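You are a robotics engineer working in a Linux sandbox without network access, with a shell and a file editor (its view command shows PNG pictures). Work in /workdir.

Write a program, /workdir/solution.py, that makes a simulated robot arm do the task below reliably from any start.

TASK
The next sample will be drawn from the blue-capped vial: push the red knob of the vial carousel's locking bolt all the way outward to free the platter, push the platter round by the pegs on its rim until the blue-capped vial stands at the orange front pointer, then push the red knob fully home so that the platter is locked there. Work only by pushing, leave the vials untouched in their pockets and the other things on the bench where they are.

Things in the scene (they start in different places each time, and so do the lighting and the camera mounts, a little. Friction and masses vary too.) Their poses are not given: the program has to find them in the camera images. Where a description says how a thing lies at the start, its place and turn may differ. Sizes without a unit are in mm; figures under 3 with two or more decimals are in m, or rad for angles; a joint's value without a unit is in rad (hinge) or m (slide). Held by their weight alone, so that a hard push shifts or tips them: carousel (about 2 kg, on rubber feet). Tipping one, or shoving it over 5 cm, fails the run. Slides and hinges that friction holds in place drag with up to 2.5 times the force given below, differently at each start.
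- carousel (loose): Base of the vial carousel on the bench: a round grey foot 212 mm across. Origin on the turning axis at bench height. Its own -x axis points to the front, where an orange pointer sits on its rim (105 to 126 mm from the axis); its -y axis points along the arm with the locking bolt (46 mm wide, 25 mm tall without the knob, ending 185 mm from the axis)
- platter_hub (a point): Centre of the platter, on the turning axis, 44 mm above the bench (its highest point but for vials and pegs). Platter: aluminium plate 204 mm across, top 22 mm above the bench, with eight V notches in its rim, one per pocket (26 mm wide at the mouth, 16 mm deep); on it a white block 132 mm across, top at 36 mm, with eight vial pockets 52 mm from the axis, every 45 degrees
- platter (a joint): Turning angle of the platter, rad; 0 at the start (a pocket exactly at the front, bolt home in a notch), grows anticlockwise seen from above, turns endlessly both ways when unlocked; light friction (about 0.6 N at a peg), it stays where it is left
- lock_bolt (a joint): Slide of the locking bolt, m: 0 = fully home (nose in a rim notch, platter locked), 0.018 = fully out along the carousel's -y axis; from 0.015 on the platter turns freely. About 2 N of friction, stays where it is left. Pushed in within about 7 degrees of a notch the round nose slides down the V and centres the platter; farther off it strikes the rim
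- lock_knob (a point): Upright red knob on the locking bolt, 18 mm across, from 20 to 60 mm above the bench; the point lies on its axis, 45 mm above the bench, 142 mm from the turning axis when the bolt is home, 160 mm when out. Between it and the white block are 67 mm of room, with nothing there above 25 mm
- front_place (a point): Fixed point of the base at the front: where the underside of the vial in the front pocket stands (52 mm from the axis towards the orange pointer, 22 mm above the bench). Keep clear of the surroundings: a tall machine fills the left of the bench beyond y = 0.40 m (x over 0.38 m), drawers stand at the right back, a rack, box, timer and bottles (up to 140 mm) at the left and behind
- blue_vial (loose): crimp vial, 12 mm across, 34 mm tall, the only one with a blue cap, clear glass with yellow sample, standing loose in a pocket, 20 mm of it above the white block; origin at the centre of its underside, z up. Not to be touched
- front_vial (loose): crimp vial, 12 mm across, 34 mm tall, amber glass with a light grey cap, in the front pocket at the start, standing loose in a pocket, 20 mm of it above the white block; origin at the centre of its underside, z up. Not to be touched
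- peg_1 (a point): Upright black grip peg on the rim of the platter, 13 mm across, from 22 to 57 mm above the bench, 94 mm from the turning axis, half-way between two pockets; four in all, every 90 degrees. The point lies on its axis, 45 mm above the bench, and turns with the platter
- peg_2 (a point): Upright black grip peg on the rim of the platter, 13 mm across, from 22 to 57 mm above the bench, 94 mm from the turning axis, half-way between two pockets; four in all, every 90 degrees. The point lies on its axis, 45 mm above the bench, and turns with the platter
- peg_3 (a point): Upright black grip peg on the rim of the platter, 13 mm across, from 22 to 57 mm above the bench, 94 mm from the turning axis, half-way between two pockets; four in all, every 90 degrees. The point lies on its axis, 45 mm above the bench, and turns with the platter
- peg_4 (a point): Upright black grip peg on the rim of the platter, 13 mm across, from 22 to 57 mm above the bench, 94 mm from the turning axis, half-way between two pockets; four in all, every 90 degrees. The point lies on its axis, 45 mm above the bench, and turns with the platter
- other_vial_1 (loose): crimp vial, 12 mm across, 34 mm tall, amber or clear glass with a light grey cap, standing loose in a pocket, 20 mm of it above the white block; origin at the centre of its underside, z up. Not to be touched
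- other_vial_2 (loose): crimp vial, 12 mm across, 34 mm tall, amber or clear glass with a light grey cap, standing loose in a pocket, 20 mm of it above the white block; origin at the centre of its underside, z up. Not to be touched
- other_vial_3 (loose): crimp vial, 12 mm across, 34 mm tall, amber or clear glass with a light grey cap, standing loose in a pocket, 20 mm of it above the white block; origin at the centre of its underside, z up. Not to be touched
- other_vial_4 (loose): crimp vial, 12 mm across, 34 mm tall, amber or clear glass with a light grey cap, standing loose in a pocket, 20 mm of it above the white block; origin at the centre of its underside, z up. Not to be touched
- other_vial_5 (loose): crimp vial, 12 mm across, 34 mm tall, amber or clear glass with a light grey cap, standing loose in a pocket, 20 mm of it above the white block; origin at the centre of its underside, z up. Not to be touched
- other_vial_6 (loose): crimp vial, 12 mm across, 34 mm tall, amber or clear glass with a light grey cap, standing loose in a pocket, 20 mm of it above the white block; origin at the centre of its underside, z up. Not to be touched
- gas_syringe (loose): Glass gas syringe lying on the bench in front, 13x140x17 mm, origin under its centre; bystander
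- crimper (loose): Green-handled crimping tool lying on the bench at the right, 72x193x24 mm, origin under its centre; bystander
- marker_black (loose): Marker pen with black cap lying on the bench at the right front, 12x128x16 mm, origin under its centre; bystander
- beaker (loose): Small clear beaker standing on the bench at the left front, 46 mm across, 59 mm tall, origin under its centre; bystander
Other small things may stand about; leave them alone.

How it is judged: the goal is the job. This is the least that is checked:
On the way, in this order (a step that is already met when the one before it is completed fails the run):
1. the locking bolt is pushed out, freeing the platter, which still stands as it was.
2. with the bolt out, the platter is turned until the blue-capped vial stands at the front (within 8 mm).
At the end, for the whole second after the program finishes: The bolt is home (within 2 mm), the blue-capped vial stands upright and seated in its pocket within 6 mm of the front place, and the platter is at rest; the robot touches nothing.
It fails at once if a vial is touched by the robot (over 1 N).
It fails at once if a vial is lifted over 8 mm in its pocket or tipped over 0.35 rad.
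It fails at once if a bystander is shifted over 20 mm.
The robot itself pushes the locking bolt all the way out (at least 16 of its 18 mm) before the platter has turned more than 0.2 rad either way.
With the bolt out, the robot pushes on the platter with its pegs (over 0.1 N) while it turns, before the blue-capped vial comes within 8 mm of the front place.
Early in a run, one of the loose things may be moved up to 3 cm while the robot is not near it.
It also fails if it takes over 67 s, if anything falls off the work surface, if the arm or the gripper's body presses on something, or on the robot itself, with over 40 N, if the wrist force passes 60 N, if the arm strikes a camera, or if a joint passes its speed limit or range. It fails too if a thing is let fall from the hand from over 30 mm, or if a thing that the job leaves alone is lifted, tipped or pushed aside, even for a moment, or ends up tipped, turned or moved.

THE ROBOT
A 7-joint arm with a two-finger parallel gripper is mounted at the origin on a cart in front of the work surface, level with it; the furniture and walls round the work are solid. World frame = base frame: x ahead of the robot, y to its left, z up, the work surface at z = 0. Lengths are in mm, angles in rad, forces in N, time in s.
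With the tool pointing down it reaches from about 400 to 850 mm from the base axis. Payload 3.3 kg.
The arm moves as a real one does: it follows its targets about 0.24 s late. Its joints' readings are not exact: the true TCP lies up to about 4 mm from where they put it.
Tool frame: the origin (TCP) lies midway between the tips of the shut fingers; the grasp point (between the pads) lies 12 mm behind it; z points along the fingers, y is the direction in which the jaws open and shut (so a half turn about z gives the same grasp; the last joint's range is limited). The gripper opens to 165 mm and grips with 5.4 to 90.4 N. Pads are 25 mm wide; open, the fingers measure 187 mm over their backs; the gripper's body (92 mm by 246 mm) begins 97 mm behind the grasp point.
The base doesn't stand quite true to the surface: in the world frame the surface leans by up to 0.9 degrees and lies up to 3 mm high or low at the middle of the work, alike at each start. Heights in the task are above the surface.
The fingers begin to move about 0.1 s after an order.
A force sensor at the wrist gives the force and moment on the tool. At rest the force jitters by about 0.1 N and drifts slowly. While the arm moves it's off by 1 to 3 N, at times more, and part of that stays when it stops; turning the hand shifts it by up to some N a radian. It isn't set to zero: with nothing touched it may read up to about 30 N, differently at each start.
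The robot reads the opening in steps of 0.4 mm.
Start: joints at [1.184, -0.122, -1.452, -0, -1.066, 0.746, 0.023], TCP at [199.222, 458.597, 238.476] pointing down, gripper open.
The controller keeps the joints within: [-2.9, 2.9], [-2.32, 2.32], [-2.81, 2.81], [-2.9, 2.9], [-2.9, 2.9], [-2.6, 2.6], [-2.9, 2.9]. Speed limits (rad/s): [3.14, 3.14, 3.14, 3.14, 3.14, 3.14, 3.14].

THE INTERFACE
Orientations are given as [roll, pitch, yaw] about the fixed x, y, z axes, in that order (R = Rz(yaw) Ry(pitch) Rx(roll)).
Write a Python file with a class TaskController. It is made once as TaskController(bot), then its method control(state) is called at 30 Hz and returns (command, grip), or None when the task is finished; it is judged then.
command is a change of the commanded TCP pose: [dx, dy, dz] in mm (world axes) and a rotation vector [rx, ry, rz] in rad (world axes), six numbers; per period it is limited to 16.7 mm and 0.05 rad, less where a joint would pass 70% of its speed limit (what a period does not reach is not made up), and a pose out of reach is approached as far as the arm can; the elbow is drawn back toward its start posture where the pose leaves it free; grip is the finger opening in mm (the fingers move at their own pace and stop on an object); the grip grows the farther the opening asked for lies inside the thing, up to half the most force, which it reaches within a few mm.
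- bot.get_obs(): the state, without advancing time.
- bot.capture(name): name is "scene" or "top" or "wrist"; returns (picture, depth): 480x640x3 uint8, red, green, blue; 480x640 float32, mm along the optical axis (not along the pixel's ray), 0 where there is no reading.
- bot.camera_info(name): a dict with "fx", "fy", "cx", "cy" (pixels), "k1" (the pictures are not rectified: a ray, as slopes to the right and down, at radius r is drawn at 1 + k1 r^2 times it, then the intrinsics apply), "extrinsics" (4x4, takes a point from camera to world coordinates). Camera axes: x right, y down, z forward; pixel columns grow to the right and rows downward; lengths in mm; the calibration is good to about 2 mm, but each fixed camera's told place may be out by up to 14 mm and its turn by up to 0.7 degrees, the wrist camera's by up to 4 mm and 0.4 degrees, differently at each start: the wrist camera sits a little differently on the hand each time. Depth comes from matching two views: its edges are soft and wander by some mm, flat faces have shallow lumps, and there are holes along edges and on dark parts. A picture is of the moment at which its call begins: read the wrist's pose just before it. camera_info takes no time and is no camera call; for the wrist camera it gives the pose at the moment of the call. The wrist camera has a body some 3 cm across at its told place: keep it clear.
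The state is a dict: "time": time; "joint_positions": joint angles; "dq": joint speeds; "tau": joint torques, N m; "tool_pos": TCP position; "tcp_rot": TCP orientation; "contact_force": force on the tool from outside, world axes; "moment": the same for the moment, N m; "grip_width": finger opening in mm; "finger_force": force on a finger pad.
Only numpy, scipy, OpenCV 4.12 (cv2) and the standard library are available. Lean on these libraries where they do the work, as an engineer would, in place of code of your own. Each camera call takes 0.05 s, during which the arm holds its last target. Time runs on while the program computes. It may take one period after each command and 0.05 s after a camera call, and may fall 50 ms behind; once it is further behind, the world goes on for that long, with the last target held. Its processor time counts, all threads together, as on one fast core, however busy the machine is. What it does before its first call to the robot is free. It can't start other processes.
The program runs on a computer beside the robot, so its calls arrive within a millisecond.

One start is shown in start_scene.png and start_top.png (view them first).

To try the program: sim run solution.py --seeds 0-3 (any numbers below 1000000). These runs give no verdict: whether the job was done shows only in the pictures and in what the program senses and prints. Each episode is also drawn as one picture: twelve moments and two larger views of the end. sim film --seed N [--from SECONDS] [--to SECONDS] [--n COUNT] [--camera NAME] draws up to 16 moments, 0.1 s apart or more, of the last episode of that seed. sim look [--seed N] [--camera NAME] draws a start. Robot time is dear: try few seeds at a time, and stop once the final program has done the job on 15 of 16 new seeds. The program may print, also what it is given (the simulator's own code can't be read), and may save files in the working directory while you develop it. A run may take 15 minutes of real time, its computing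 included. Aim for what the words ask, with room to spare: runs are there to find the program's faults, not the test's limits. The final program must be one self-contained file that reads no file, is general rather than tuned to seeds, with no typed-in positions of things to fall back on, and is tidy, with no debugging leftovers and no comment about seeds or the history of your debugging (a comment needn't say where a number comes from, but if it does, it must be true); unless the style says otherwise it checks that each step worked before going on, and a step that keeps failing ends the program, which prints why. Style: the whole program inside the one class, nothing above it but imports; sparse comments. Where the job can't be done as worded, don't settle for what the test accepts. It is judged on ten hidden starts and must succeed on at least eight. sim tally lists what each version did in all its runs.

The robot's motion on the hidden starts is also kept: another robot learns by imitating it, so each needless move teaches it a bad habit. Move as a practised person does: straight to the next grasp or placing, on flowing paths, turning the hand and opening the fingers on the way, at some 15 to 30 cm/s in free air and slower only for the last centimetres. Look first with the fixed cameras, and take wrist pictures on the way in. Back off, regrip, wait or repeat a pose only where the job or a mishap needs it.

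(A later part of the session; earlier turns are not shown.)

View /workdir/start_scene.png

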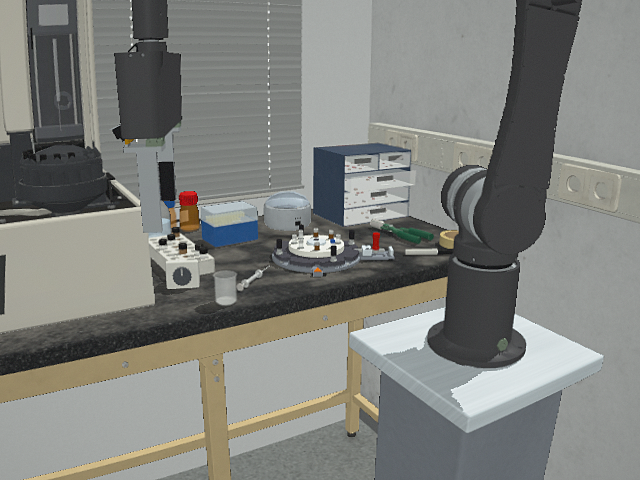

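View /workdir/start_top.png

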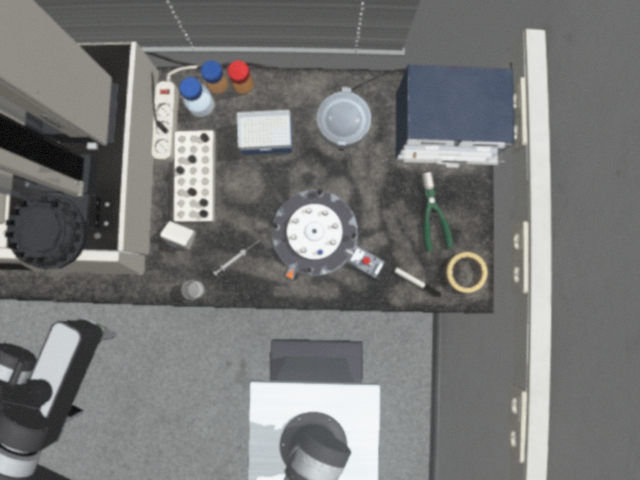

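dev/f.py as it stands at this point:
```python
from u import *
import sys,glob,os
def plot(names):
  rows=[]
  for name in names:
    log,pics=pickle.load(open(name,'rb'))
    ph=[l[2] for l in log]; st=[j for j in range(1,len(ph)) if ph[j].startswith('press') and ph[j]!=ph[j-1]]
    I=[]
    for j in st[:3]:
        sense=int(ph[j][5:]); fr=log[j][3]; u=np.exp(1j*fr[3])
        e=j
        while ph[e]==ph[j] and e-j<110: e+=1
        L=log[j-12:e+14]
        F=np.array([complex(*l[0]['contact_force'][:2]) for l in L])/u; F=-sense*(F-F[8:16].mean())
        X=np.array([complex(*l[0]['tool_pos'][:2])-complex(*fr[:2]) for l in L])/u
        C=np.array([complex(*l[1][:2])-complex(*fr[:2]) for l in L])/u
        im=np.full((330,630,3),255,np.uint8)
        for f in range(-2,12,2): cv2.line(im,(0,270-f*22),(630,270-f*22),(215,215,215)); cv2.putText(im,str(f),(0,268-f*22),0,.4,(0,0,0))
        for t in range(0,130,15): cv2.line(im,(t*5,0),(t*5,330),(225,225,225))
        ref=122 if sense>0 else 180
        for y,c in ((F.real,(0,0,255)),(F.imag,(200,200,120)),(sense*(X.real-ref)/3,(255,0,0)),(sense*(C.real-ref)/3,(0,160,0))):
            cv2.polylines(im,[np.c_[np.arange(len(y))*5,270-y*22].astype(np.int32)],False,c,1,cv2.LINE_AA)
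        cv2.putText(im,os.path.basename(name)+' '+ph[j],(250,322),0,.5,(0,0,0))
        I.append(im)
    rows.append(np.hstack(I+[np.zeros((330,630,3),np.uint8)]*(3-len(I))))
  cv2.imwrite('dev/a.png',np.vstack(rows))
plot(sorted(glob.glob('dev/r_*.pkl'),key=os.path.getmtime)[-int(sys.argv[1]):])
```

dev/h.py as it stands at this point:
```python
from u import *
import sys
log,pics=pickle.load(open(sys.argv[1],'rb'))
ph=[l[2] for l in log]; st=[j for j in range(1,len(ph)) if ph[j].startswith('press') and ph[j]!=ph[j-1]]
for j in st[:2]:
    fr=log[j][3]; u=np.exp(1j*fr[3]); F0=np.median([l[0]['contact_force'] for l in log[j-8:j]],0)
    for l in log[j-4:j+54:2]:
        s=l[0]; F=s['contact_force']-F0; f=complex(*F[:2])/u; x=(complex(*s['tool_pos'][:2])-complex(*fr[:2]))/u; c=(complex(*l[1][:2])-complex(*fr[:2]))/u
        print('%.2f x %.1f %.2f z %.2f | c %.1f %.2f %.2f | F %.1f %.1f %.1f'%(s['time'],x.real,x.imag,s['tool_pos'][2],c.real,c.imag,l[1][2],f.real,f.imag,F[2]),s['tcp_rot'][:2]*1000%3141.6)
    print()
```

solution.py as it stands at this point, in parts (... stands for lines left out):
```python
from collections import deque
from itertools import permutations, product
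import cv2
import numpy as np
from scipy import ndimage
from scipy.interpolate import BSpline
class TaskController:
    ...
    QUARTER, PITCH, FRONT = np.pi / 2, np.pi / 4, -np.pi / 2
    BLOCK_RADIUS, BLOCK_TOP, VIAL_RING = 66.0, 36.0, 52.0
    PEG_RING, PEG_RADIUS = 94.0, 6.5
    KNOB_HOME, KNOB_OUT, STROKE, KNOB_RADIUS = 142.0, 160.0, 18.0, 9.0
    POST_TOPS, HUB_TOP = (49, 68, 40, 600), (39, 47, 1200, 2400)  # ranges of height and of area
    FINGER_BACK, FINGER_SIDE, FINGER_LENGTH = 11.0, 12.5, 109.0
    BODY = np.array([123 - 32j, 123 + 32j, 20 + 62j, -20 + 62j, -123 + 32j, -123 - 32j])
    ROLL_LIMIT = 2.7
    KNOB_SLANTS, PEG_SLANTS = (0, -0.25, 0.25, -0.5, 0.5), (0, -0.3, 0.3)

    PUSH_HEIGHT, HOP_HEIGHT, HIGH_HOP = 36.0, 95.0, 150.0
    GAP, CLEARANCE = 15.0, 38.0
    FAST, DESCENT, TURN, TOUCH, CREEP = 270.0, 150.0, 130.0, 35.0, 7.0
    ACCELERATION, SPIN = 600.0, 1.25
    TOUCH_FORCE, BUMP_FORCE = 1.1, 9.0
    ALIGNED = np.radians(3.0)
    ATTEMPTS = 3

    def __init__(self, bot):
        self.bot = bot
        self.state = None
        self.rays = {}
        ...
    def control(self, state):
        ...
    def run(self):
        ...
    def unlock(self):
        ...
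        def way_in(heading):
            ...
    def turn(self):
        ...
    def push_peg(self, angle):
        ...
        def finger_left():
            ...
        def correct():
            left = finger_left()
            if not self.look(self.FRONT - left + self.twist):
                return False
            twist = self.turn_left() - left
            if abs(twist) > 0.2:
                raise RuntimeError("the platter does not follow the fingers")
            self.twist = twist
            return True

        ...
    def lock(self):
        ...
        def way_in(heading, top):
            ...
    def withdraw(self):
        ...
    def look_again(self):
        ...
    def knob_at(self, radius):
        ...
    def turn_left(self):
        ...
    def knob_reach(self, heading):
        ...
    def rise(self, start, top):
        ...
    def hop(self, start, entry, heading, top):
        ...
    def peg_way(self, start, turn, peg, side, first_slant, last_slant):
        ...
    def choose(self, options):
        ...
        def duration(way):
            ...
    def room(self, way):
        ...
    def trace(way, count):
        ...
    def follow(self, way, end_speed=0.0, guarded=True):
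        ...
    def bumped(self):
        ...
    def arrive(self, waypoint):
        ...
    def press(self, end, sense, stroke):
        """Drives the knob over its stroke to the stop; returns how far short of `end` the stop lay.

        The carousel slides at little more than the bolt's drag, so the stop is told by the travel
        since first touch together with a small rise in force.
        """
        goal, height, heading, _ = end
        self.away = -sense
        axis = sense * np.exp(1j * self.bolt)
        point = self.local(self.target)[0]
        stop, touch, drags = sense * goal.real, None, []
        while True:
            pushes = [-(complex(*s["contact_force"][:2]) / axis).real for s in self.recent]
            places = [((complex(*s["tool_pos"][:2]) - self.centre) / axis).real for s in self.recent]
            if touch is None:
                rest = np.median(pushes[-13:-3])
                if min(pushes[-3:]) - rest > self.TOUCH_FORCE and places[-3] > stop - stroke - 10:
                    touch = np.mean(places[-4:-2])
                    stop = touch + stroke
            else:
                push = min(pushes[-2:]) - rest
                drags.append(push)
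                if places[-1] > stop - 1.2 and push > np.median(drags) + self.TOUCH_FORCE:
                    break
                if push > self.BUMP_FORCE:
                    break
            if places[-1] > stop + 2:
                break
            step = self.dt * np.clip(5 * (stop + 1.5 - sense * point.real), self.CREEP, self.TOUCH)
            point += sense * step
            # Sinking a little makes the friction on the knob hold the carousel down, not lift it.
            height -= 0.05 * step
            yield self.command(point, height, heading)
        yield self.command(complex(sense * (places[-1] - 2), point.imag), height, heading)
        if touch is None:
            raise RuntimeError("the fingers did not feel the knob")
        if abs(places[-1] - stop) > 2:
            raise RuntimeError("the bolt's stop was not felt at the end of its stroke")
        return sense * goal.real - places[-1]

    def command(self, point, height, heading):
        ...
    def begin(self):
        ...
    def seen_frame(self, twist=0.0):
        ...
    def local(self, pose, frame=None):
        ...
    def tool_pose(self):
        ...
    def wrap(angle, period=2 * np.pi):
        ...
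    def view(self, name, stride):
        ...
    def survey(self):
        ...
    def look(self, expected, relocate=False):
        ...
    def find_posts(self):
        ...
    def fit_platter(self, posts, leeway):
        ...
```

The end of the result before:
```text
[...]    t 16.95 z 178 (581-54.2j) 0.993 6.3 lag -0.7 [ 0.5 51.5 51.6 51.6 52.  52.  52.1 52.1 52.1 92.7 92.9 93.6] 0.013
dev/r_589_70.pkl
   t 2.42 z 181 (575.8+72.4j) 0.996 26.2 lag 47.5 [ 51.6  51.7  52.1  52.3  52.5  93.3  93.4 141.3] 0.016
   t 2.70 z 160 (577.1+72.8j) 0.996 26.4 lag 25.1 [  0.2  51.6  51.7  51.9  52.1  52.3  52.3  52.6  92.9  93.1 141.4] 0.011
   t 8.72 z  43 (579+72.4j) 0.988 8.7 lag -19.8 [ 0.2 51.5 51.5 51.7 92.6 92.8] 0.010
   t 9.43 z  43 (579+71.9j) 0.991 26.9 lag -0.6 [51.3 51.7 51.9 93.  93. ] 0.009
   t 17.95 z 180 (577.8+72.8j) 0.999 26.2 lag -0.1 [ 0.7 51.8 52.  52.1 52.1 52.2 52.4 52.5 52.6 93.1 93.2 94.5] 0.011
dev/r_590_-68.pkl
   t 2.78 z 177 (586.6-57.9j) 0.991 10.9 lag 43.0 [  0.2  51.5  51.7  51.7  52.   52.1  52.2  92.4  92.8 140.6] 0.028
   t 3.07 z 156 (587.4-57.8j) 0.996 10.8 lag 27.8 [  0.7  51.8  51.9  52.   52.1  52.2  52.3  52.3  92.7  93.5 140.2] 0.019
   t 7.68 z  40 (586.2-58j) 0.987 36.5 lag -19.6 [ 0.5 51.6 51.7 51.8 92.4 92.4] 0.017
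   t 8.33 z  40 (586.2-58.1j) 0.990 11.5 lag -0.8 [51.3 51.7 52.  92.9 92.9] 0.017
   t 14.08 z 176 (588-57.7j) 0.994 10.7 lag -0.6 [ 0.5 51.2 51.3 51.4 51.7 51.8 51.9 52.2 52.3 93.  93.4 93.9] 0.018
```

```bash
cd /workdir; python3 dev/f.py 5; python3 dev/h.py dev/r_588_-43.pkl | tail -31
```

View /workdir/dev/a.png

```text

12.88 x 192.8 -7.08 z 75.13 | c 189.6 -4.95 41.21 | F -0.2 0.3 1.0 [0.88 3.48]
12.95 x 193.8 -5.25 z 67.35 | c 186.7 -4.95 39.70 | F -0.2 -0.5 0.8 [1.26 5.12]
13.02 x 193.3 -5.45 z 59.41 | c 185.2 -4.95 39.63 | F -0.3 -0.3 0.1 [0.82 3.47]
13.08 x 191.6 -5.97 z 52.99 | c 182.9 -4.95 39.51 | F -1.3 -0.2 -0.4 [0.32 1.51]
13.15 x 189.5 -6.16 z 48.76 | c 180.5 -4.95 39.39 | F -0.7 -0.2 -0.1 [0.05 0.42]
13.22 x 187.2 -6.10 z 46.05 | c 178.2 -4.95 39.28 | F -0.6 -0.1 0.6 [3141.48 3141.34]
13.28 x 184.7 -5.96 z 43.64 | c 175.9 -4.95 39.16 | F -0.5 -0.2 0.5 [3141.27 3140.45]
13.35 x 182.0 -5.77 z 42.00 | c 173.5 -4.95 39.04 | F -1.1 -0.2 -0.1 [3141.13 3139.84]
13.42 x 179.3 -5.26 z 41.43 | c 171.2 -4.95 38.93 | F -0.9 0.0 0.1 [3141.23 3140.24]
13.48 x 176.4 -4.43 z 41.39 | c 168.9 -4.95 38.81 | F -1.2 -0.5 0.7 [3141.5  3141.42]
13.55 x 174.8 -4.34 z 41.48 | c 166.5 -4.95 38.69 | F 1.0 -0.4 -0.4 [0.63 1.02]
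13.62 x 174.7 -4.88 z 41.62 | c 164.5 -4.95 38.59 | F 0.0 0.5 0.1 [0.85 2.47]
13.68 x 173.5 -5.44 z 41.83 | c 163.1 -4.95 38.52 | F 2.3 0.7 -1.2 [2.59 2.47]
13.75 x 170.4 -5.51 z 41.75 | c 160.8 -4.95 38.40 | F -0.2 0.6 -0.1 [1.06 1.97]
13.82 x 168.1 -5.54 z 41.78 | c 159.0 -4.95 38.32 | F 1.6 0.5 -0.1 [1.11 1.76]
13.88 x 165.8 -5.59 z 41.76 | c 157.8 -4.95 38.25 | F 1.3 0.1 -0.2 [1.04 1.49]
13.95 x 163.6 -5.62 z 41.74 | c 156.9 -4.95 38.21 | F 1.3 0.0 0.4 [0.99 1.21]
14.02 x 161.6 -5.64 z 41.73 | c 156.3 -4.95 38.18 | F 1.2 0.1 0.7 [0.94 0.97]
14.08 x 159.9 -5.67 z 41.70 | c 155.9 -4.95 38.16 | F 1.2 0.2 1.2 [0.88 0.75]
14.15 x 158.5 -5.68 z 41.67 | c 155.4 -4.95 38.14 | F 1.2 0.1 1.9 [0.72 0.6 ]
14.22 x 157.9 -5.69 z 41.69 | c 154.9 -4.95 38.11 | F 2.0 -0.0 1.8 [1.5  0.76]
14.28 x 157.9 -5.71 z 41.70 | c 154.5 -4.95 38.09 | F 2.3 0.3 1.9 [2.97 1.18]
14.35 x 157.8 -5.65 z 41.72 | c 154.0 -4.95 38.07 | F 4.4 -0.2 2.2 [3.64 1.68]
14.42 x 157.8 -5.62 z 41.74 | c 153.5 -4.95 38.04 | F 6.0 -0.6 2.2 [3.86 2.2 ]
14.48 x 157.8 -5.62 z 41.75 | c 153.1 -4.95 38.02 | F 6.7 -0.7 2.0 [4.16 2.63]
14.55 x 157.7 -5.61 z 41.76 | c 152.6 -4.95 38.00 | F 7.2 -0.7 1.8 [4.61 3.03]
14.62 x 157.7 -5.60 z 41.78 | c 159.7 -4.95 37.98 | F 7.7 -0.6 1.7 [5.05 3.4 ]
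14.68 x 157.2 -5.58 z 41.76 | c 161.1 -4.95 38.03 | F 6.6 -0.3 2.0 [4.95 3.4 ]
14.75 x 157.1 -5.64 z 41.74 | c 165.0 -4.95 38.82 | F 4.6 0.5 1.9 [4.71 3.27]
```

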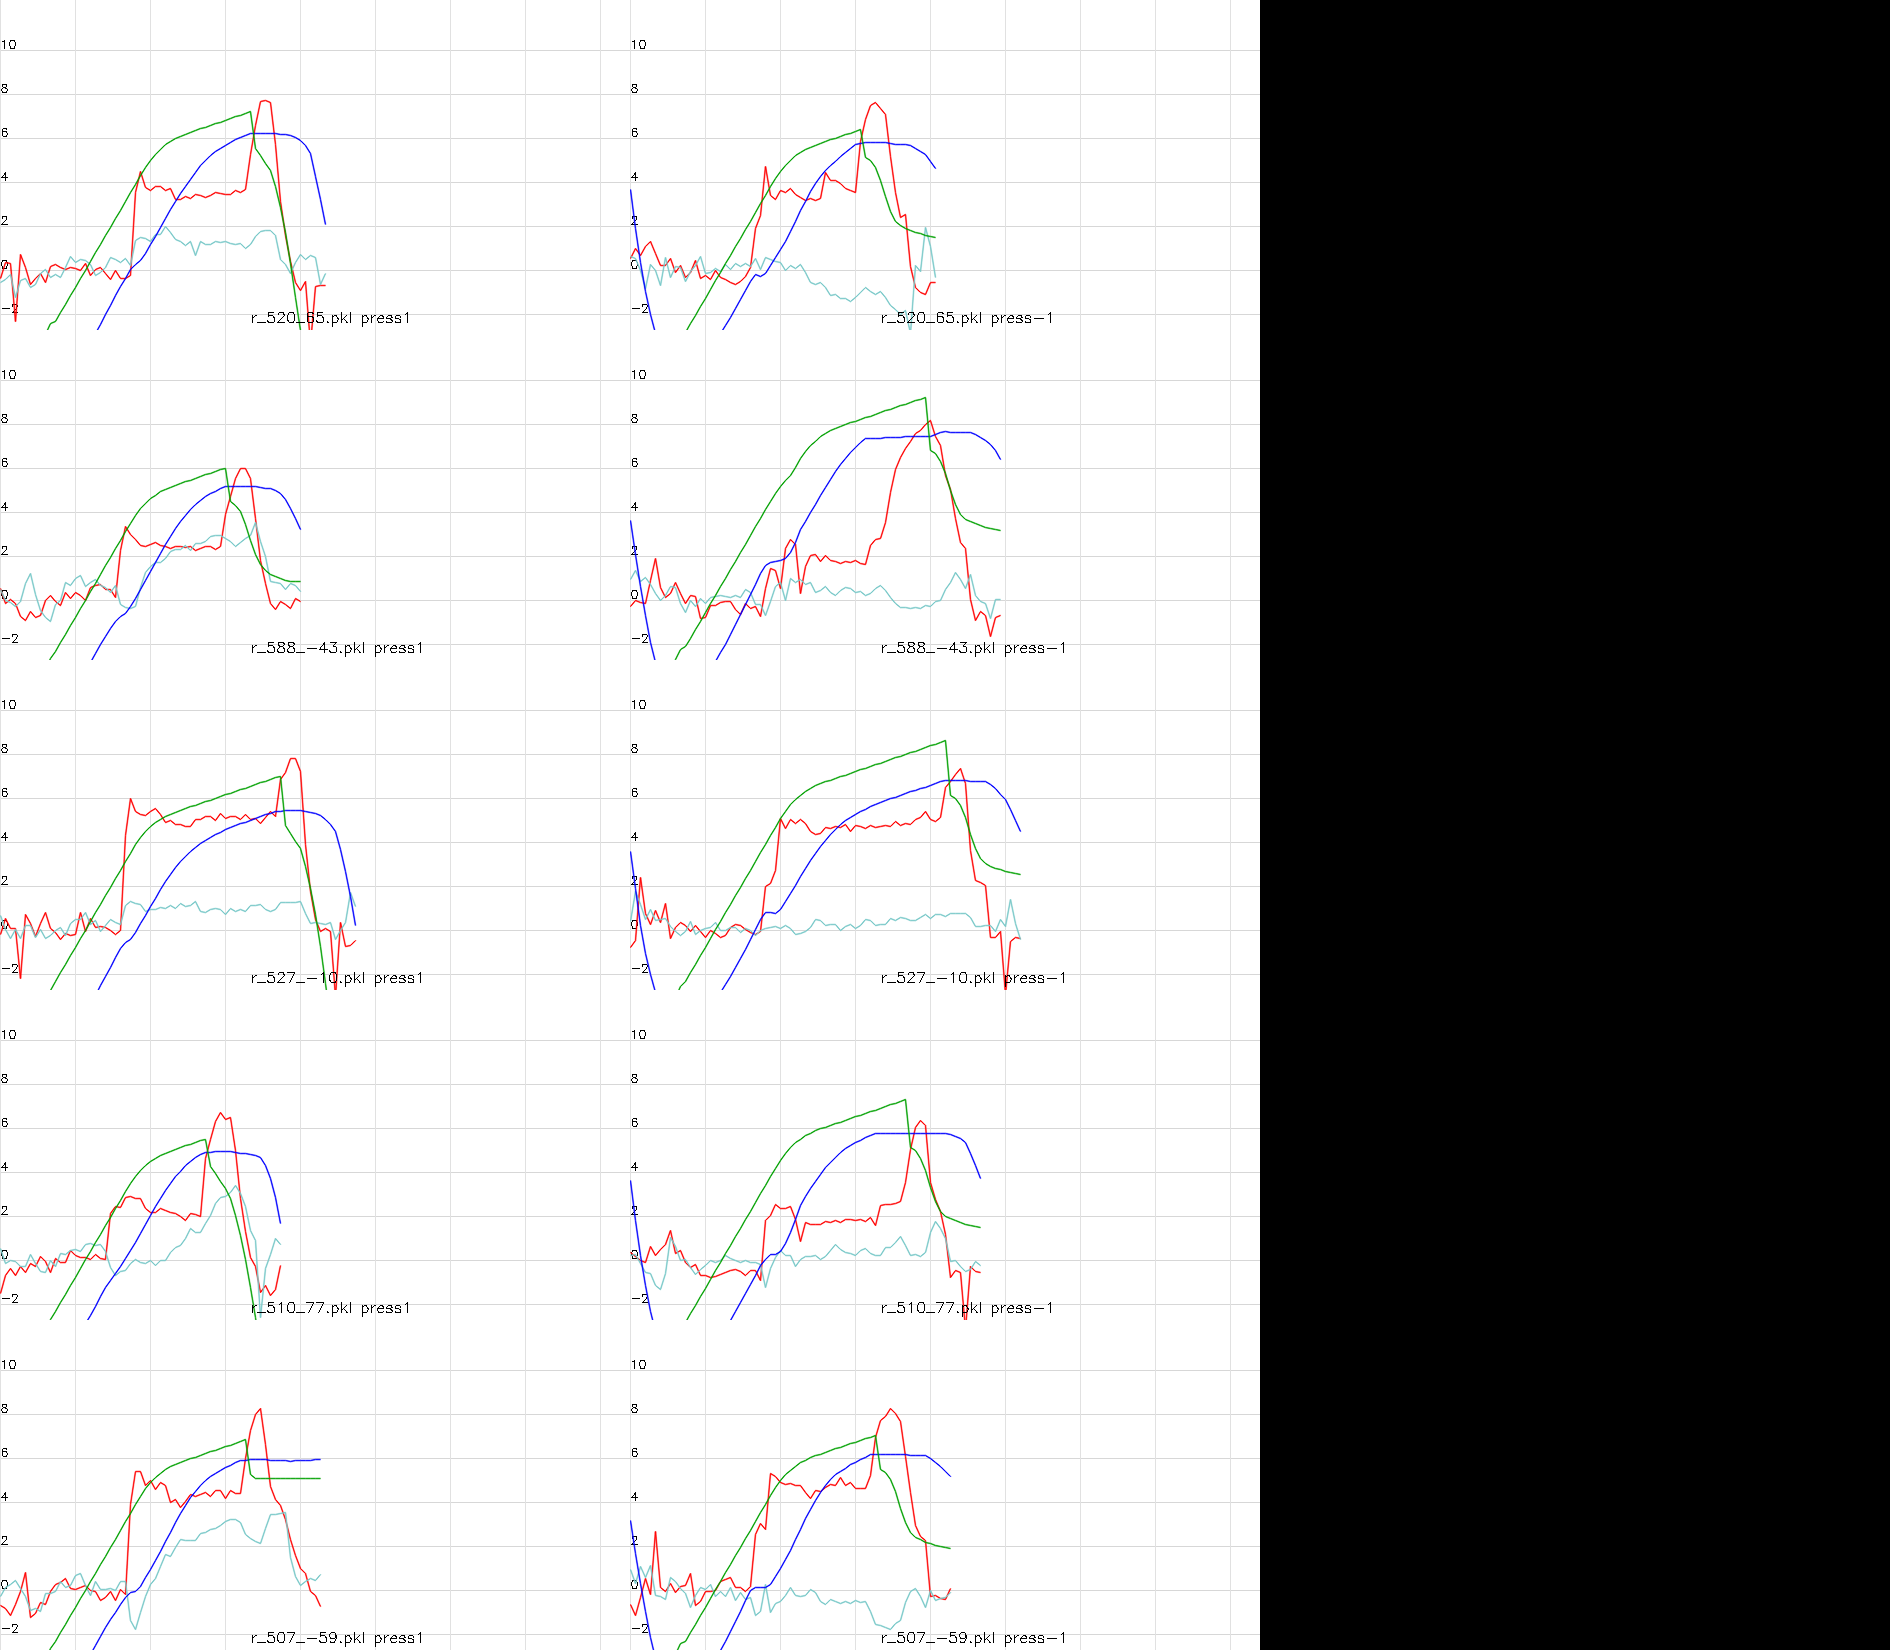

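```bash
cd /workdir; python3 - <<'E'
s=open('solution.py').read()
def rep(a,b):
    global s
    assert s.count(a)==1,a
    s=s.replace(a,b)
a=s.index("            if touch is None:\n                rest"); b=s.index("            step = self.dt * np.clip(5")
s=s[:a]+'''            left = stop - places[-1]
            if not drags:
                rest = np.median(pushes[-13:-3])
                touch = np.mean(places[-4:-2])
                if min(pushes[-3:]) - rest > self.TOUCH_FORCE and abs(touch + stroke - stop) < 10:
                    stop, drags = touch + stroke, [pushes[-1] - rest]
            elif max(pushes[-3:]) - rest < self.TOUCH_FORCE / 2:
                stop, drags = sense * goal.real, []
            else:
                drags.append(min(pushes[-2:]) - rest)
                extra = drags[-1] - np.median(drags)
                if (left < 1.2 and extra > self.TOUCH_FORCE or left < 4 and extra > self.STOP_FORCE
                        or drags[-1] > self.BUMP_FORCE):
                    break
            if left < (-2 if drags else -6):
                break
'''+s[b:]
rep("stop, touch, drags = sense * goal.real, None, []","stop, drags = sense * goal.real, []")
rep('''        if touch is None:
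            raise''','''        if not drags:
            raise''')
rep("if abs(places[-1] - stop) > 2:","if abs(left) > 2:")
rep("TOUCH_FORCE, BUMP_FORCE = 1.1, 9.0","TOUCH_FORCE, STOP_FORCE, BUMP_FORCE = 1.1, 3.0, 9.0")
rep("    ALIGNED = np.radians(3.0)","    ALIGNED, ARM_GIVE = np.radians([3.0, 0.8])")
rep("            self.twist = twist\n","            self.twist = twist + sense * self.ARM_GIVE\n")
open('solution.py','w').write(s)
E
python3 dev/mk.py "s.centre+=35*np.exp(1j*s.centre.real)"
sim run dev/run.py --seeds 5,9,23,38,46 2>&1 | grep -v -e drawn -e printed; cat solution.py
```

```text
seed 5: ran (16.18 s, 0.15 s of it while the program computed)
  peaks (forces smoothed over 0.04 s; joint_speed as a share of its limit): {'wrist_N': 10.39, 'joint_speed': 0.44}
    top (544-39j) [-102.  222.]
      plan n 7 room 84 end h 0
    2.70 look True n 8 (550.3-40.2j) lvl 1.1 bolt -103.1 blue 224.9 twist 0.0 142.3
    3.02 look True n 12 (551.5-40.6j) lvl 1.1 bolt -103.2 blue 225.1 twist 0.0 141.6
    4.97 press short 3.0
      plan n 8 room 39 end h 157
    7.40 look True n 3 (552.2-37.7j) lvl 1.1 bolt -103.2 blue -120.3 twist 0.0 141.6
    8.22 look True n 4 (552.2-37.7j) lvl 1.1 bolt -103.2 blue -92.2 twist -0.2 141.6
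      plan n 8 room 55 end h 90
    11.77 press short -1.1
    Done: the platter is locked with the blue-capped vial at the front.
    finished 12.73
    14.83 look True n 12 (552-40.3j) lvl 1.0 bolt -103.4 blue 269.6 twist 0.0 142.5
    log 544_-39
seed 9: ran (16.23 s)
  peaks (forces smoothed over 0.04 s; joint_speed as a share of its limit): {'wrist_N': 8.6, 'joint_speed': 0.45}
    top (511+77j) [-75.  45.]
      plan n 7 room 85 end h 0
    2.05 look True n 8 (498.1+70.8j) lvl 4.5 bolt -74.7 blue 45.0 twist 0.0 None
    2.43 look True n 11 (499.5+70.6j) lvl 4.2 bolt -74.7 blue 45.0 twist 0.0 142.1
    4.35 press short 2.6
      plan n 14 room 86 end h -112
    7.52 look True n 6 (498.8+73.1j) lvl 4.2 bolt -74.7 blue -62.9 twist 0.0 142.1
    8.20 look True n 5 (498.8+73.1j) lvl 4.2 bolt -74.7 blue -90.1 twist 1.4 142.1
      plan n 8 room 73 end h -90
    11.85 press short -0.8
    Done: the platter is locked with the blue-capped vial at the front.
    finished 12.82
    14.88 look True n 12 (500.3+70.2j) lvl 4.1 bolt -74.8 blue -90.7 twist 0.0 141.8
    log 510_77
seed 23: ran (17.13 s)
  peaks (forces smoothed over 0.04 s; joint_speed as a share of its limit): {'wrist_N': 10.55, 'joint_speed': 0.46}
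    top (527-11j) [-112.   87.]
      plan n 7 room 140 end h 0
    2.45 look True n 10 (526.8-5.4j) lvl 5.7 bolt -113.0 blue 90.2 twist 0.0 141.5
    2.67 look True n 11 (527.7-5.4j) lvl 5.8 bolt -112.9 blue 90.0 twist 0.0 141.5
    5.02 press short 1.7
      plan n 17 room 37 end h 185
    8.22 look True n 5 (528.4-3.8j) lvl 5.8 bolt -112.9 blue 237.1 twist 0.0 141.5
    9.00 look True n 5 (528.4-3.8j) lvl 5.8 bolt -112.9 blue 268.6 twist 2.2 141.5
      plan n 8 room 98 end h 90
    12.72 press short -0.7
    Done: the platter is locked with the blue-capped vial at the front.
    finished 13.68
    15.78 look True n 13 (527.8-6.1j) lvl 5.7 bolt -113.1 blue 270.1 twist 0.0 141.8
    log 527_-10
seed 38: ran (16.13 s, 0.07 s of it while the program computed)
  peaks (forces smoothed over 0.04 s; joint_speed as a share of its limit): {'wrist_N': 7.18, 'joint_speed': 0.46}
    top (589-44j) [-82. 178.]
      plan n 7 room 34 end h 0
    2.78 look True n 11 (579.5-55.2j) lvl 3.7 bolt -82.9 blue 179.9 twist 0.0 141.6
    3.07 look True n 13 (580.5-54.9j) lvl 3.7 bolt -83.1 blue 180.0 twist 0.0 140.7
    5.08 press short 2.3
      plan n 14 room 42 end h 23
    8.48 look True n 5 (580.2-52.6j) lvl 3.7 bolt -83.1 blue -120.2 twist 0.0 140.7
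    9.27 look True n 4 (580.2-52.6j) lvl 3.7 bolt -83.1 blue -90.5 twist 2.0 140.7
      plan n 8 room 37 end h -14
    12.48 press short -0.7
    Done: the platter is locked with the blue-capped vial at the front.
    finished 13.45
    14.78 look True n 13 (581-55j) lvl 3.7 bolt -83.0 blue -90.2 twist 0.0 142.5
    log 588_-43
seed 46: ran (16.84 s, 0.07 s of it while the program computed)
  peaks (forces smoothed over 0.04 s; joint_speed as a share of its limit): {'wrist_N': 8.84, 'joint_speed': 0.44}
    top (508-60j) [-83. 181.]
      plan n 7 room 58 end h 0
    2.79 look True n 11 (508.6-49.8j) lvl 3.2 bolt -83.5 blue 180.3 twist 0.0 141.3
    3.04 look True n 12 (509.2-49.9j) lvl 3.2 bolt -83.4 blue 180.0 twist 0.0 141.3
    5.19 press short 0.2
      plan n 14 room 58 end h 113
    8.32 look True n 3 (509.2-49.7j) lvl 3.2 bolt -83.4 blue -115.8 twist 0.0 141.3
    9.01 look True n 3 (509.2-49.7j) lvl 3.2 bolt -83.4 blue -90.1 twist -1.8 141.3
      plan n 8 room 37 end h 0
    13.16 press short -0.2
    Done: the platter is locked with the blue-capped vial at the front.
    finished 14.12
    15.49 look True n 13 (509.4-50j) lvl 3.3 bolt -83.5 blue -89.3 twist 0.0 142.2
    log 507_-59
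5 run
from collections import deque
from itertools import permutations, product

import cv2
import numpy as np
from scipy import ndimage
from scipy.interpolate import BSpline


class TaskController:
    """Unbolts the carousel, turns the blue vial to the front and bolts it, pushing with shut fingers.

    Points in the plane are complex numbers. The carousel frame has its origin on the turning axis
    at bench height and its real axis along the bolt. A waypoint is (point, height, heading, speed)
    in that frame; the heading is the direction of the jaw axis, with the wrist camera on its left.
    """

    QUARTER, PITCH, FRONT = np.pi / 2, np.pi / 4, -np.pi / 2
    BLOCK_RADIUS, BLOCK_TOP, VIAL_RING = 66.0, 36.0, 52.0
    PEG_RING, PEG_RADIUS = 94.0, 6.5
    KNOB_HOME, KNOB_OUT, STROKE, KNOB_RADIUS = 142.0, 160.0, 18.0, 9.0
    POST_TOPS, HUB_TOP = (49, 68, 40, 600), (39, 47, 1200, 2400)  # ranges of height and of area

    FINGER_BACK, FINGER_SIDE, FINGER_LENGTH = 11.0, 12.5, 109.0
    BODY = np.array([123 - 32j, 123 + 32j, 20 + 62j, -20 + 62j, -123 + 32j, -123 - 32j])
    ROLL_LIMIT = 2.7
    KNOB_SLANTS, PEG_SLANTS = (0, -0.25, 0.25, -0.5, 0.5), (0, -0.3, 0.3)

    PUSH_HEIGHT, HOP_HEIGHT, HIGH_HOP = 36.0, 95.0, 150.0
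    GAP, CLEARANCE = 15.0, 38.0
    FAST, DESCENT, TURN, TOUCH, CREEP = 270.0, 150.0, 130.0, 35.0, 7.0
    ACCELERATION, SPIN = 600.0, 1.25
    TOUCH_FORCE, STOP_FORCE, BUMP_FORCE = 1.1, 3.0, 9.0
    ALIGNED, ARM_GIVE = np.radians([3.0, 0.8])
    ATTEMPTS = 3

    def __init__(self, bot):
        self.bot = bot
        self.state = None
        self.rays = {}
        self.recent = deque(maxlen=20)
        self.knob = self.peg = self.blue = None
        self.untouched = True
        self.level = self.twist = self.away = 0.0
        self.job = self.run()

    def control(self, state):
        elapsed = state["time"] - self.state["time"] if self.state else 0.0
        self.dt = np.clip(elapsed, 1 / 30, 0.09)
        self.state = state
        self.recent.append(state)
        return next(self.job, None)

    # The job

    def run(self):
        self.target = self.tool_pose()
        try:
            self.survey()
        except RuntimeError as fault:
            print(f"Stopped: {fault}.")
            return
        for attempt in range(1, self.ATTEMPTS + 1):
            try:
                if attempt > 1:
                    yield from self.look_again()
                if not (self.knob_at(self.KNOB_HOME) and abs(self.turn_left()) < self.ALIGNED):
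                    if not self.knob_at(self.KNOB_OUT):
                        yield from self.unlock()
                    yield from self.turn()
                    yield from self.lock()
                print("Done: the platter is locked with the blue-capped vial at the front.")
                return
            except RuntimeError as fault:
                print(f"Attempt {attempt} failed: {fault}.")
                yield from self.withdraw()
        print("Stopped: no attempts left.")

    def unlock(self):
        start, unseen = self.begin(), self.peg is None

        def way_in(heading):
            end = self.KNOB_OUT - self.knob_reach(heading)
            entry = end - self.STROKE - self.GAP
            # Coming in past the front keeps the carousel clear of the bracket in the wrist picture.
            sweep = [(start[0] / 2 - 20 + 25j, start[1], start[2] / 3, self.FAST),
                     (70 - 85j, 165, heading / 2, self.FAST)]
            return [start, *sweep * unseen,
                    (entry, self.HOP_HEIGHT, heading, self.DESCENT),
                    (entry, self.PUSH_HEIGHT, heading, self.DESCENT),
                    (entry + 8, self.PUSH_HEIGHT, heading, self.TOUCH),
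                    (end, self.PUSH_HEIGHT, heading, self.TOUCH)]

        *way, end = self.choose([(2 * abs(h), way_in(h)) for h in self.KNOB_SLANTS])
        ranges = [215, 150] * unseen
        for step in self.follow(way, self.TOUCH):
            yield step
            point, height, _ = self.local(self.tool_pose())
            if ranges and np.hypot(abs(point - way[-1][0]), height - self.PUSH_HEIGHT) < ranges[0]:
                ranges.pop(0)
                self.look(self.blue, relocate=True)
            pending = np.linalg.norm((self.seen_frame() - self.frame)[:2])
            if self.local(self.target)[1] < 70 and (self.peg is None or pending > 8):
                raise RuntimeError("the wrist camera did not locate the carousel in time")
        stroke = self.STROKE if self.untouched else min(self.STROKE, self.KNOB_OUT - self.knob)
        self.untouched = False
        short = yield from self.press(end, 1, stroke)
        self.centre -= short * np.exp(1j * self.bolt)

    def turn(self):
        for _ in range(3):
            if abs(self.turn_left()) < self.ALIGNED:
                break
            yield from self.push_peg(self.turn_left())
        self.twist = 0.0
        if abs(self.turn_left()) >= self.ALIGNED:
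            raise RuntimeError("the blue-capped vial does not come to the front")

    def push_peg(self, angle):
        start = self.begin()
        turns = [angle, angle - np.copysign(2 * np.pi, angle)] if abs(angle) > 3 else [angle]
        pegs = self.blue + self.peg + self.QUARTER * np.arange(4)
        way = self.choose([self.peg_way(start, *option)
                           for option in product(turns, pegs, (0, 1), self.PEG_SLANTS, self.PEG_SLANTS)])
        end = way[-1][0]
        sense = np.sign(np.angle(end / way[-2][0]))
        self.away = 0.0

        def finger_left():
            return np.angle(end / self.local(self.tool_pose(), self.seen_frame())[0])

        def correct():
            left = finger_left()
            if not self.look(self.FRONT - left + self.twist):
                return False
            twist = self.turn_left() - left
            if abs(twist) > 0.2:
                raise RuntimeError("the platter does not follow the fingers")
            self.twist = twist + sense * self.ARM_GIVE
            return True

        # One picture during the push trims its end point, one after it checks the result.
        trimmed = abs(angle) < 0.7
        for step in self.follow(way):
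            yield step
            if not trimmed and self.time_left < 0.3:
                trimmed = True
                correct()
        self.away = -1j * sense * end / abs(end)
        yield from self.arrive(way[-1])
        if not correct():
            raise RuntimeError("the wrist camera did not see the platter after the turn")

    def lock(self):
        start = self.begin()

        def way_in(heading, top):
            end = self.KNOB_HOME + self.knob_reach(heading)
            entry = end + self.STROKE + self.GAP
            return [*self.hop(start, entry, heading, top),
                    (entry - 8, self.PUSH_HEIGHT, heading, self.TOUCH),
                    (end, self.PUSH_HEIGHT, heading, self.TOUCH)]

        *way, end = self.choose([(2 * abs(slant), way_in(side * self.QUARTER + slant, top))
                                 for side, slant, top in product((0, -1, 1), self.KNOB_SLANTS,
                                                                 (self.HOP_HEIGHT, self.HIGH_HOP))])
        self.away = 0.0
        yield from self.follow(way, self.TOUCH)
        yield from self.press(end, -1, self.STROKE)
        yield from self.withdraw()

    def withdraw(self):
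        self.twist = 0.0
        start = self.begin()
        way = self.rise(start, max(start[1] + 10, self.HOP_HEIGHT))
        yield from self.follow(way, guarded=False)
        yield from self.arrive(way[-1])

    def look_again(self):
        self.target, self.away = self.tool_pose(), 0.0
        start = self.begin()
        view = (95 - 70j, 170, 0, self.FAST)
        yield from self.follow([start, (start[0], 170, start[2], self.FAST), view])
        yield from self.arrive(view)
        self.knob = self.peg = None
        if not self.look(None, relocate=True) or self.knob is None or self.peg is None:
            raise RuntimeError("the wrist camera does not find the carousel and the blue cap")

    def knob_at(self, radius):
        return self.knob is not None and abs(self.knob - radius) < 1.5

    def turn_left(self):
        return self.wrap(self.FRONT - self.blue)

    # Planning

    def knob_reach(self, heading):
        """From the TCP to the axis of the knob when it lies mid-face on the fingers, outwards."""
        side = round(heading / self.QUARTER)
        half = self.FINGER_SIDE if side % 2 else self.FINGER_BACK
        return (self.KNOB_RADIUS + half) * np.exp(1j * (heading - side * self.QUARTER))

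    def rise(self, start, top):
        """Lets go of the thing last pushed before lifting, so that friction doesn't take it along."""
        point, height, heading, _ = start
        return [start, (point + 7 * self.away, height, heading, self.DESCENT),
                (point + 11 * self.away, height + 8, heading, self.FAST),
                (point + 11 * self.away, top, heading, self.FAST)]

    def hop(self, start, entry, heading, top):
        lead = self.rise(start, top) if start[1] < self.HOP_HEIGHT else [start]
        return lead + [(entry, top, heading, self.FAST), (entry, self.PUSH_HEIGHT, heading, self.DESCENT)]

    def peg_way(self, start, turn, peg, side, first_slant, last_slant):
        """Cost and way of a push in which the hand turns along, so that a flat face drives the peg."""
        sense = np.sign(turn)
        count = 2 + int(abs(turn) / 0.25)
        angles = peg + np.linspace(0, turn, count)
        slants = np.linspace(first_slant, last_slant, count)
        headings = angles + side * self.QUARTER + slants
        headings += self.wrap(headings.mean()) - headings.mean()
        reach = self.PEG_RADIUS + (self.FINGER_BACK if side else self.FINGER_SIDE)
        points = np.exp(1j * angles) * (self.PEG_RING + 2 - 1j * sense * reach * np.exp(1j * slants))
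        push = [(p, self.PUSH_HEIGHT, h, self.TURN) for p, h in zip(points, headings)]
        push[0] = (*push[0][:3], self.TOUCH)
        entry = points[0] * np.exp(-1j * sense * self.GAP / self.PEG_RING)

        point, height, heading, _ = start
        ahead = sense * self.wrap(peg - np.angle(point))
        if height > self.PUSH_HEIGHT + 8 or not 0 < ahead < self.QUARTER:
            lead, extra = self.hop(start, entry, headings[0], self.HOP_HEIGHT), 0.8
        elif abs(point - points[0]) < self.GAP:
            lead, extra = [start], 0.0
        else:
            between = 108 * np.exp(1j * (np.angle(point) + 0.3 * np.angle(entry / point)))
            lead, extra = [start, (between, self.PUSH_HEIGHT, (heading + headings[0]) / 2, self.DESCENT),
< truncated lines 318-320 >
...(first_slant) + abs(last_slant), lead + push

    def choose(self, options):
        """The quickest way, counting its extra cost and any want of room for the hand."""
        def duration(way):
            return sum(np.hypot(abs(b[0] - a[0]), b[1] - a[1]) / b[3] + 0.4 * abs(b[2] - a[2])
                       for a, b in zip(way, way[1:]))

        best, least = None, np.inf
        for cost, way in sorted(((c + duration(w), w) for c, w in options), key=lambda o: o[0]):
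            if cost >= least:
                break
            want = np.maximum(0.0, self.CLEARANCE - self.room(way))
            cost += 0.1 * want.max() + 0.2 * want.mean()
            if cost < least:
                best, least = way, cost
        if best is None:
            raise RuntimeError("no way lies within the wrist's range")
        return best

    def room(self, way):
        """Gaps between the gripper's body and tall things along a way; -inf past the wrist's range."""
        x, y, z, heading, _ = self.trace(way, 30).T
        points = self.centre + (x + 1j * y) * np.exp(1j * self.bolt)
        heading = heading + self.bolt
        roll = abs(np.angle(points) - heading - self.QUARTER)
        if roll.max() > max(self.ROLL_LIMIT, roll[0] + 0.05):
            return -np.inf
        # Either the top camera is off or the carousel has moved since its picture: allow for both.
        tall = np.r_[self.tall, self.tall + self.centre - self.surveyed_centre]
        near = (tall - points[:, None]) * np.exp(-1j * heading)[:, None]
        normals = -1j * (np.roll(self.BODY, -1) - self.BODY)
        beside = ((near[..., None] - self.BODY) * abs(normals) / normals).real.max(axis=2)
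        above = z[:, None] + self.FINGER_LENGTH - np.tile(self.tall_heights, 2)
        return np.maximum(beside, 2.5 * above).min(axis=1, initial=np.inf)

    @staticmethod
    def trace(way, count):
        rows = np.array([(p.real, p.imag, *rest) for p, *rest in way], float)
        degree = min(2, len(rows) - 1)
        knots = np.r_[[0] * degree, np.linspace(0, 1, len(rows) - degree + 1), [1] * degree]
        return BSpline(knots, rows, degree)(np.linspace(0, 1, count))

    # Motion

    def follow(self, way, end_speed=0.0, guarded=True):
        path = self.trace(way, 16 * len(way))
        steps = np.diff(path[:, :4] * [1, 1, 1, 50], axis=0)
        lengths = np.linalg.norm(steps, axis=1) + 1e-6
        bends = np.linalg.norm(np.diff(steps / lengths[:, None], axis=0), axis=1) / lengths[1:]
        spins = abs(np.diff(path[:, 3])) / lengths
        limits = np.min([path[1:-1, 4], np.sqrt(self.ACCELERATION / (bends + 1e-9)),
                         self.SPIN / (spins[1:] + 1e-9)], axis=0)
        squares = np.r_[0.0, limits, end_speed] ** 2
        gain = 2 * self.ACCELERATION * np.r_[0.0, np.cumsum(lengths)]
        squares = np.minimum(np.minimum.accumulate(squares - gain) + gain,
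                             np.minimum.accumulate((squares + gain)[::-1])[::-1] - gain)
        speeds = np.sqrt(np.maximum(squares, 1.0))
        times = np.r_[0.0, np.cumsum(2 * lengths / (speeds[1:] + speeds[:-1]))]
        self.time_left = times[-1]
        while self.time_left > 0:
            self.time_left -= self.dt
            clock = times[-1] - self.time_left
            x, y, z, heading = (np.interp(clock, times, column) for column in path.T[:4])
            yield self.command(complex(x, y), z, heading)
            if guarded and clock > 0.8 and self.bumped():
                yield self.command(*self.local(self.tool_pose()))
                raise RuntimeError("the hand bumped into something")

    def bumped(self):
        forces = np.array([state["contact_force"] for state in self.recent])
        return np.linalg.norm(forces[-2:] - np.median(forces, axis=0), axis=1).min() > self.BUMP_FORCE

    def arrive(self, waypoint):
        for _ in range(15):
            if np.linalg.norm(self.tool_pose()[:2] - self.target[:2]) < 2.0 and max(abs(self.state["dq"])) < 0.05:
                return
            yield self.command(*waypoint[:3])

    def press(self, end, sense, stroke):
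        """Drives the knob over its stroke to the stop; returns how far short of `end` the stop lay.

        The carousel slides at little more than the bolt's drag, so the stop is told by the travel
        since first touch together with a small rise in force.
        """
        goal, height, heading, _ = end
        self.away = -sense
        axis = sense * np.exp(1j * self.bolt)
        point = self.local(self.target)[0]
        stop, drags = sense * goal.real, []
        while True:
            pushes = [-(complex(*s["contact_force"][:2]) / axis).real for s in self.recent]
            places = [((complex(*s["tool_pos"][:2]) - self.centre) / axis).real for s in self.recent]
            left = stop - places[-1]
            if not drags:
                rest = np.median(pushes[-13:-3])
                touch = np.mean(places[-4:-2])
                if min(pushes[-3:]) - rest > self.TOUCH_FORCE and abs(touch + stroke - stop) < 10:
                    stop, drags = touch + stroke, [pushes[-1] - rest]
            elif max(pushes[-3:]) - rest < self.TOUCH_FORCE / 2:
                stop, drags = sense * goal.real, []
            else:
                drags.append(min(pushes[-2:]) - rest)
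                extra = drags[-1] - np.median(drags)
                if (left < 1.2 and extra > self.TOUCH_FORCE or left < 4 and extra > self.STOP_FORCE
                        or drags[-1] > self.BUMP_FORCE):
                    break
            if left < (-2 if drags else -6):
                break
            step = self.dt * np.clip(5 * (stop + 1.5 - sense * point.real), self.CREEP, self.TOUCH)
            point += sense * step
            # Sinking a little makes the friction on the knob hold the carousel down, not lift it.
            height -= 0.05 * step
            yield self.command(point, height, heading)
        yield self.command(complex(sense * (places[-1] - 2), point.imag), height, heading)
        if not drags:
            raise RuntimeError("the fingers did not feel the knob")
        if abs(left) > 2:
            raise RuntimeError("the bolt's stop was not felt at the end of its stroke")
        return sense * goal.real - places[-1]

    def command(self, point, height, heading):
        # The frame in use glides towards the latest estimate, so corrections bend the path gently.
        self.frame += (self.seen_frame(self.twist) - self.frame) * min(1.0, 5 * self.dt)
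        x, y, level, bolt = self.frame
        point = complex(x, y) + point * np.exp(1j * bolt)
        step = np.array([point.real, point.imag, height + level, heading + bolt]) - self.target
        step /= max(1.0, np.linalg.norm(step[:3]) / 16, abs(step[3]) / 0.048)
        self.target = self.target + step
        return [*step[:3], 0.0, 0.0, step[3]], 0.0

    def begin(self):
        """Adopts the latest estimate as the frame and gives the present target as a waypoint in it."""
        self.frame = self.seen_frame(self.twist)
        return (*self.local(self.target), self.FAST)

    def seen_frame(self, twist=0.0):
        return np.array([self.centre.real, self.centre.imag, self.level, self.bolt + twist])

    def local(self, pose, frame=None):
        x, y, z, heading = pose - (self.frame if frame is None else frame)
        return complex(x, y) * np.exp(-1j * (pose[3] - heading)), z, heading

    def tool_pose(self):
        heading = self.wrap(self.state["tcp_rot"][2] + np.pi) - self.QUARTER
        return np.r_[self.state["tool_pos"], heading]

    @staticmethod
    def wrap(angle, period=2 * np.pi):
        return (angle + period / 2) % period - period / 2

    # Vision

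    def view(self, name, stride):
        """Colours, points in the plane, heights (NaN where unread) and the width of a pixel at depth."""
        info = self.bot.camera_info(name)
        picture, depth = (image[::stride, ::stride] for image in self.bot.capture(name))
        if name not in self.rays:
            pixels = stride * np.indices(depth.shape, np.float32)[::-1].reshape(2, -1).T
            matrix = np.array([[info["fx"], 0, info["cx"]], [0, info["fy"], info["cy"]], [0, 0, 1]])
            slopes = cv2.undistortPoints(pixels[:, None].copy(), matrix, np.array([info["k1"], 0, 0, 0]))
            self.rays[name] = cv2.convertPointsToHomogeneous(slopes).reshape(*depth.shape, 3)
        depth = np.where(depth > 0, depth, np.float32("nan"))
        x, y, z = cv2.split(cv2.transform(self.rays[name] * depth[..., None], np.array(info["extrinsics"])[:3]))
        return picture.astype(np.float32), x + 1j * y, z, depth * stride / info["fx"]

    def survey(self):
        """Rough pose of the carousel, the blue vial's pocket and the tall things, from the top camera."""
        colour, points, z, pixel = self.view("top", 1)
        bench = abs(z) < 35
        if not bench.any():
            raise RuntimeError("the top camera does not see the bench")
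        height = z - np.median(z[bench])
        scale = np.median(pixel[bench])
        red, green, blue = cv2.split(colour)

        span = int(100 / scale)
        radius = scale * np.hypot(*np.mgrid[-span:span + 1, -span:span + 1])
        disc, ring = radius < self.BLOCK_RADIUS - 4, (radius > self.BLOCK_RADIUS + 6) & (radius < 98)
        white = np.minimum(red, blue) * (height < 70)
        block = cv2.filter2D(white, -1, disc / disc.sum() - ring / ring.sum())

        knobs = (red > 1.6 * np.maximum(green, blue)) & (red > 50) & (height > 25) & (height < 85)
        labels, count = ndimage.label(knobs)
        found = []
        for label in np.flatnonzero(np.bincount(labels[knobs], minlength=count + 1) >= 8):
            knob = points[labels == label].mean()
            fit = block * (abs(abs(points - knob) - self.KNOB_HOME) < 12)
            found.append((fit.max(), complex(points.flat[fit.argmax()]), complex(knob)))
        contrast, centre, knob = max(found, key=lambda f: f[0], default=(0, 0, 0))
        if contrast < 25:
            raise RuntimeError("the top camera does not see the carousel")
        self.centre = self.surveyed_centre = centre
        self.bolt = self.wrap(np.angle(knob - centre) + self.QUARTER) - self.QUARTER

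        distance = abs(points - centre)
        blueness = cv2.blur(blue - red, (3, 3)) * (abs(distance - self.VIAL_RING) < 10)
        if blueness.max() > 25:
            self.blue = np.angle(points.flat[blueness.argmax()] - centre) - self.bolt

        within_sweep = (distance < 300) | (abs(points - knob) < 270)
        tall = within_sweep & (height > self.FINGER_LENGTH + self.PUSH_HEIGHT - 15)
        cells, cell = np.unique(np.round(points[tall] / 12), return_inverse=True)
        self.tall, self.tall_heights = 12 * cells, np.zeros(len(cells))
        np.maximum.at(self.tall_heights, cell, height[tall])

    def look(self, expected, relocate=False):
        """Updates the blue vial's angle, and the carousel's pose if asked, from a wrist picture.

        When the blue cap is hidden, the pocket nearest the expected angle is taken for it.
        """
        level, posts, colours = self.find_posts()
        fit = self.fit_platter(posts, 100 if relocate else 20)
        if fit is None:
            return False
        centre, scale = fit
        offsets = (posts - centre) / abs(scale)
        red, green, blue = colours.T
        knobs = offsets[(red > 1.6 * green) & (abs(offsets) > 130) & (abs(offsets) < 172)]
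        caps = offsets[(blue > 1.4 * red) & (abs(abs(offsets) - self.VIAL_RING) < 5)]
        pegs = offsets[abs(abs(offsets) - self.PEG_RING) < 5]
        if not len(caps) and expected is None:
            return False
        if relocate:
            self.centre, self.level = centre, level
            if len(knobs):
                self.knob = abs(knobs[0])
                self.bolt += self.wrap(np.angle(knobs[0]) - self.bolt)
            elif self.untouched:
                # While the platter is still locked, a pocket faces the bolt.
                self.bolt += self.wrap(np.angle(scale) - self.bolt, self.PITCH)
        if len(caps):
            expected = np.angle(caps[0]) - self.bolt
        self.blue = expected + self.wrap(np.angle(scale) - self.bolt - expected, self.PITCH)
        if relocate and len(pegs):
            lead = self.wrap(np.angle(pegs[0]) - self.bolt - self.blue, self.QUARTER)
            self.peg = np.copysign(self.PITCH / 2, lead)
        return True

    def find_posts(self):
        """Bench level, and place and colour of the hub and each cap, peg or knob in full view of the wrist."""
        colour, points, z, pixel = self.view("wrist", 2)
        distance = abs(points - self.centre)
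        bench = (distance > 125) & (distance < 260) & (abs(z) < 16)
        block = (distance < 125) & (abs(z - np.median(z[bench]) - self.BLOCK_TOP) < 5) if bench.any() else bench
        if block.sum() < 300:
            return 0.0, np.zeros(0, complex), np.zeros((0, 3))
        level = float(np.median(z[block])) - self.BLOCK_TOP
        hidden = ndimage.binary_dilation(z > level + 100, iterations=3, border_value=1)
        posts, colours = [], []
        for low, high, least, most in (self.POST_TOPS, self.HUB_TOP):
            tops = (z > level + low) & (z < level + high) & (distance < 240)
            labels, _ = ndimage.label(ndimage.binary_dilation(tops))
            for label, box in enumerate(ndimage.find_objects(labels), 1):
                top = (labels[box] == label) & tops[box]
                if least < (pixel[box][top] ** 2).sum() < most and not hidden[box][top].any():
                    posts.append(points[box][top].mean())
                    colours.append(np.median(colour[box][top], axis=0))
        return level, np.array(posts, complex), np.reshape(colours, (-1, 3))

    def fit_platter(self, posts, leeway):
        """Centre and complex scale (its angle points at a pocket) of the pattern of hub, vials and pegs."""
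        pockets = np.exp(1j * self.PITCH * np.arange(8))
        pattern = np.r_[0, self.VIAL_RING * pockets, self.PEG_RING * pockets * np.exp(0.5j * self.PITCH)]
        pairs = np.reshape(list(permutations(posts, 2)), (-1, 2))
        chords = np.array([(a, b) for a, b in product(pattern[[0, 1, 9]], pattern) if a != b])
        i, j = np.nonzero(abs(abs(np.diff(pairs)) - abs(np.diff(chords)).T) < 3)
        turns = np.exp(1j * np.angle(np.diff(pairs[i]) / np.diff(chords[j])))
        placed = pairs[i, :1] + (pattern - chords[j, :1]) * turns
        placed = placed[abs(placed[:, 0] - self.centre) < leeway]
        if not len(placed):
            return None
        misses = abs(posts[:, None] - placed[:, None, :])
        misses = misses[np.minimum(misses.min(axis=2), 5).sum(axis=1).argmin()]
        matched = misses.min(axis=1) < 5
        if matched.sum() < 3:
            return None
        return np.polynomial.polynomial.polyfit(pattern[misses.argmin(axis=1)[matched]], posts[matched], 1)
```

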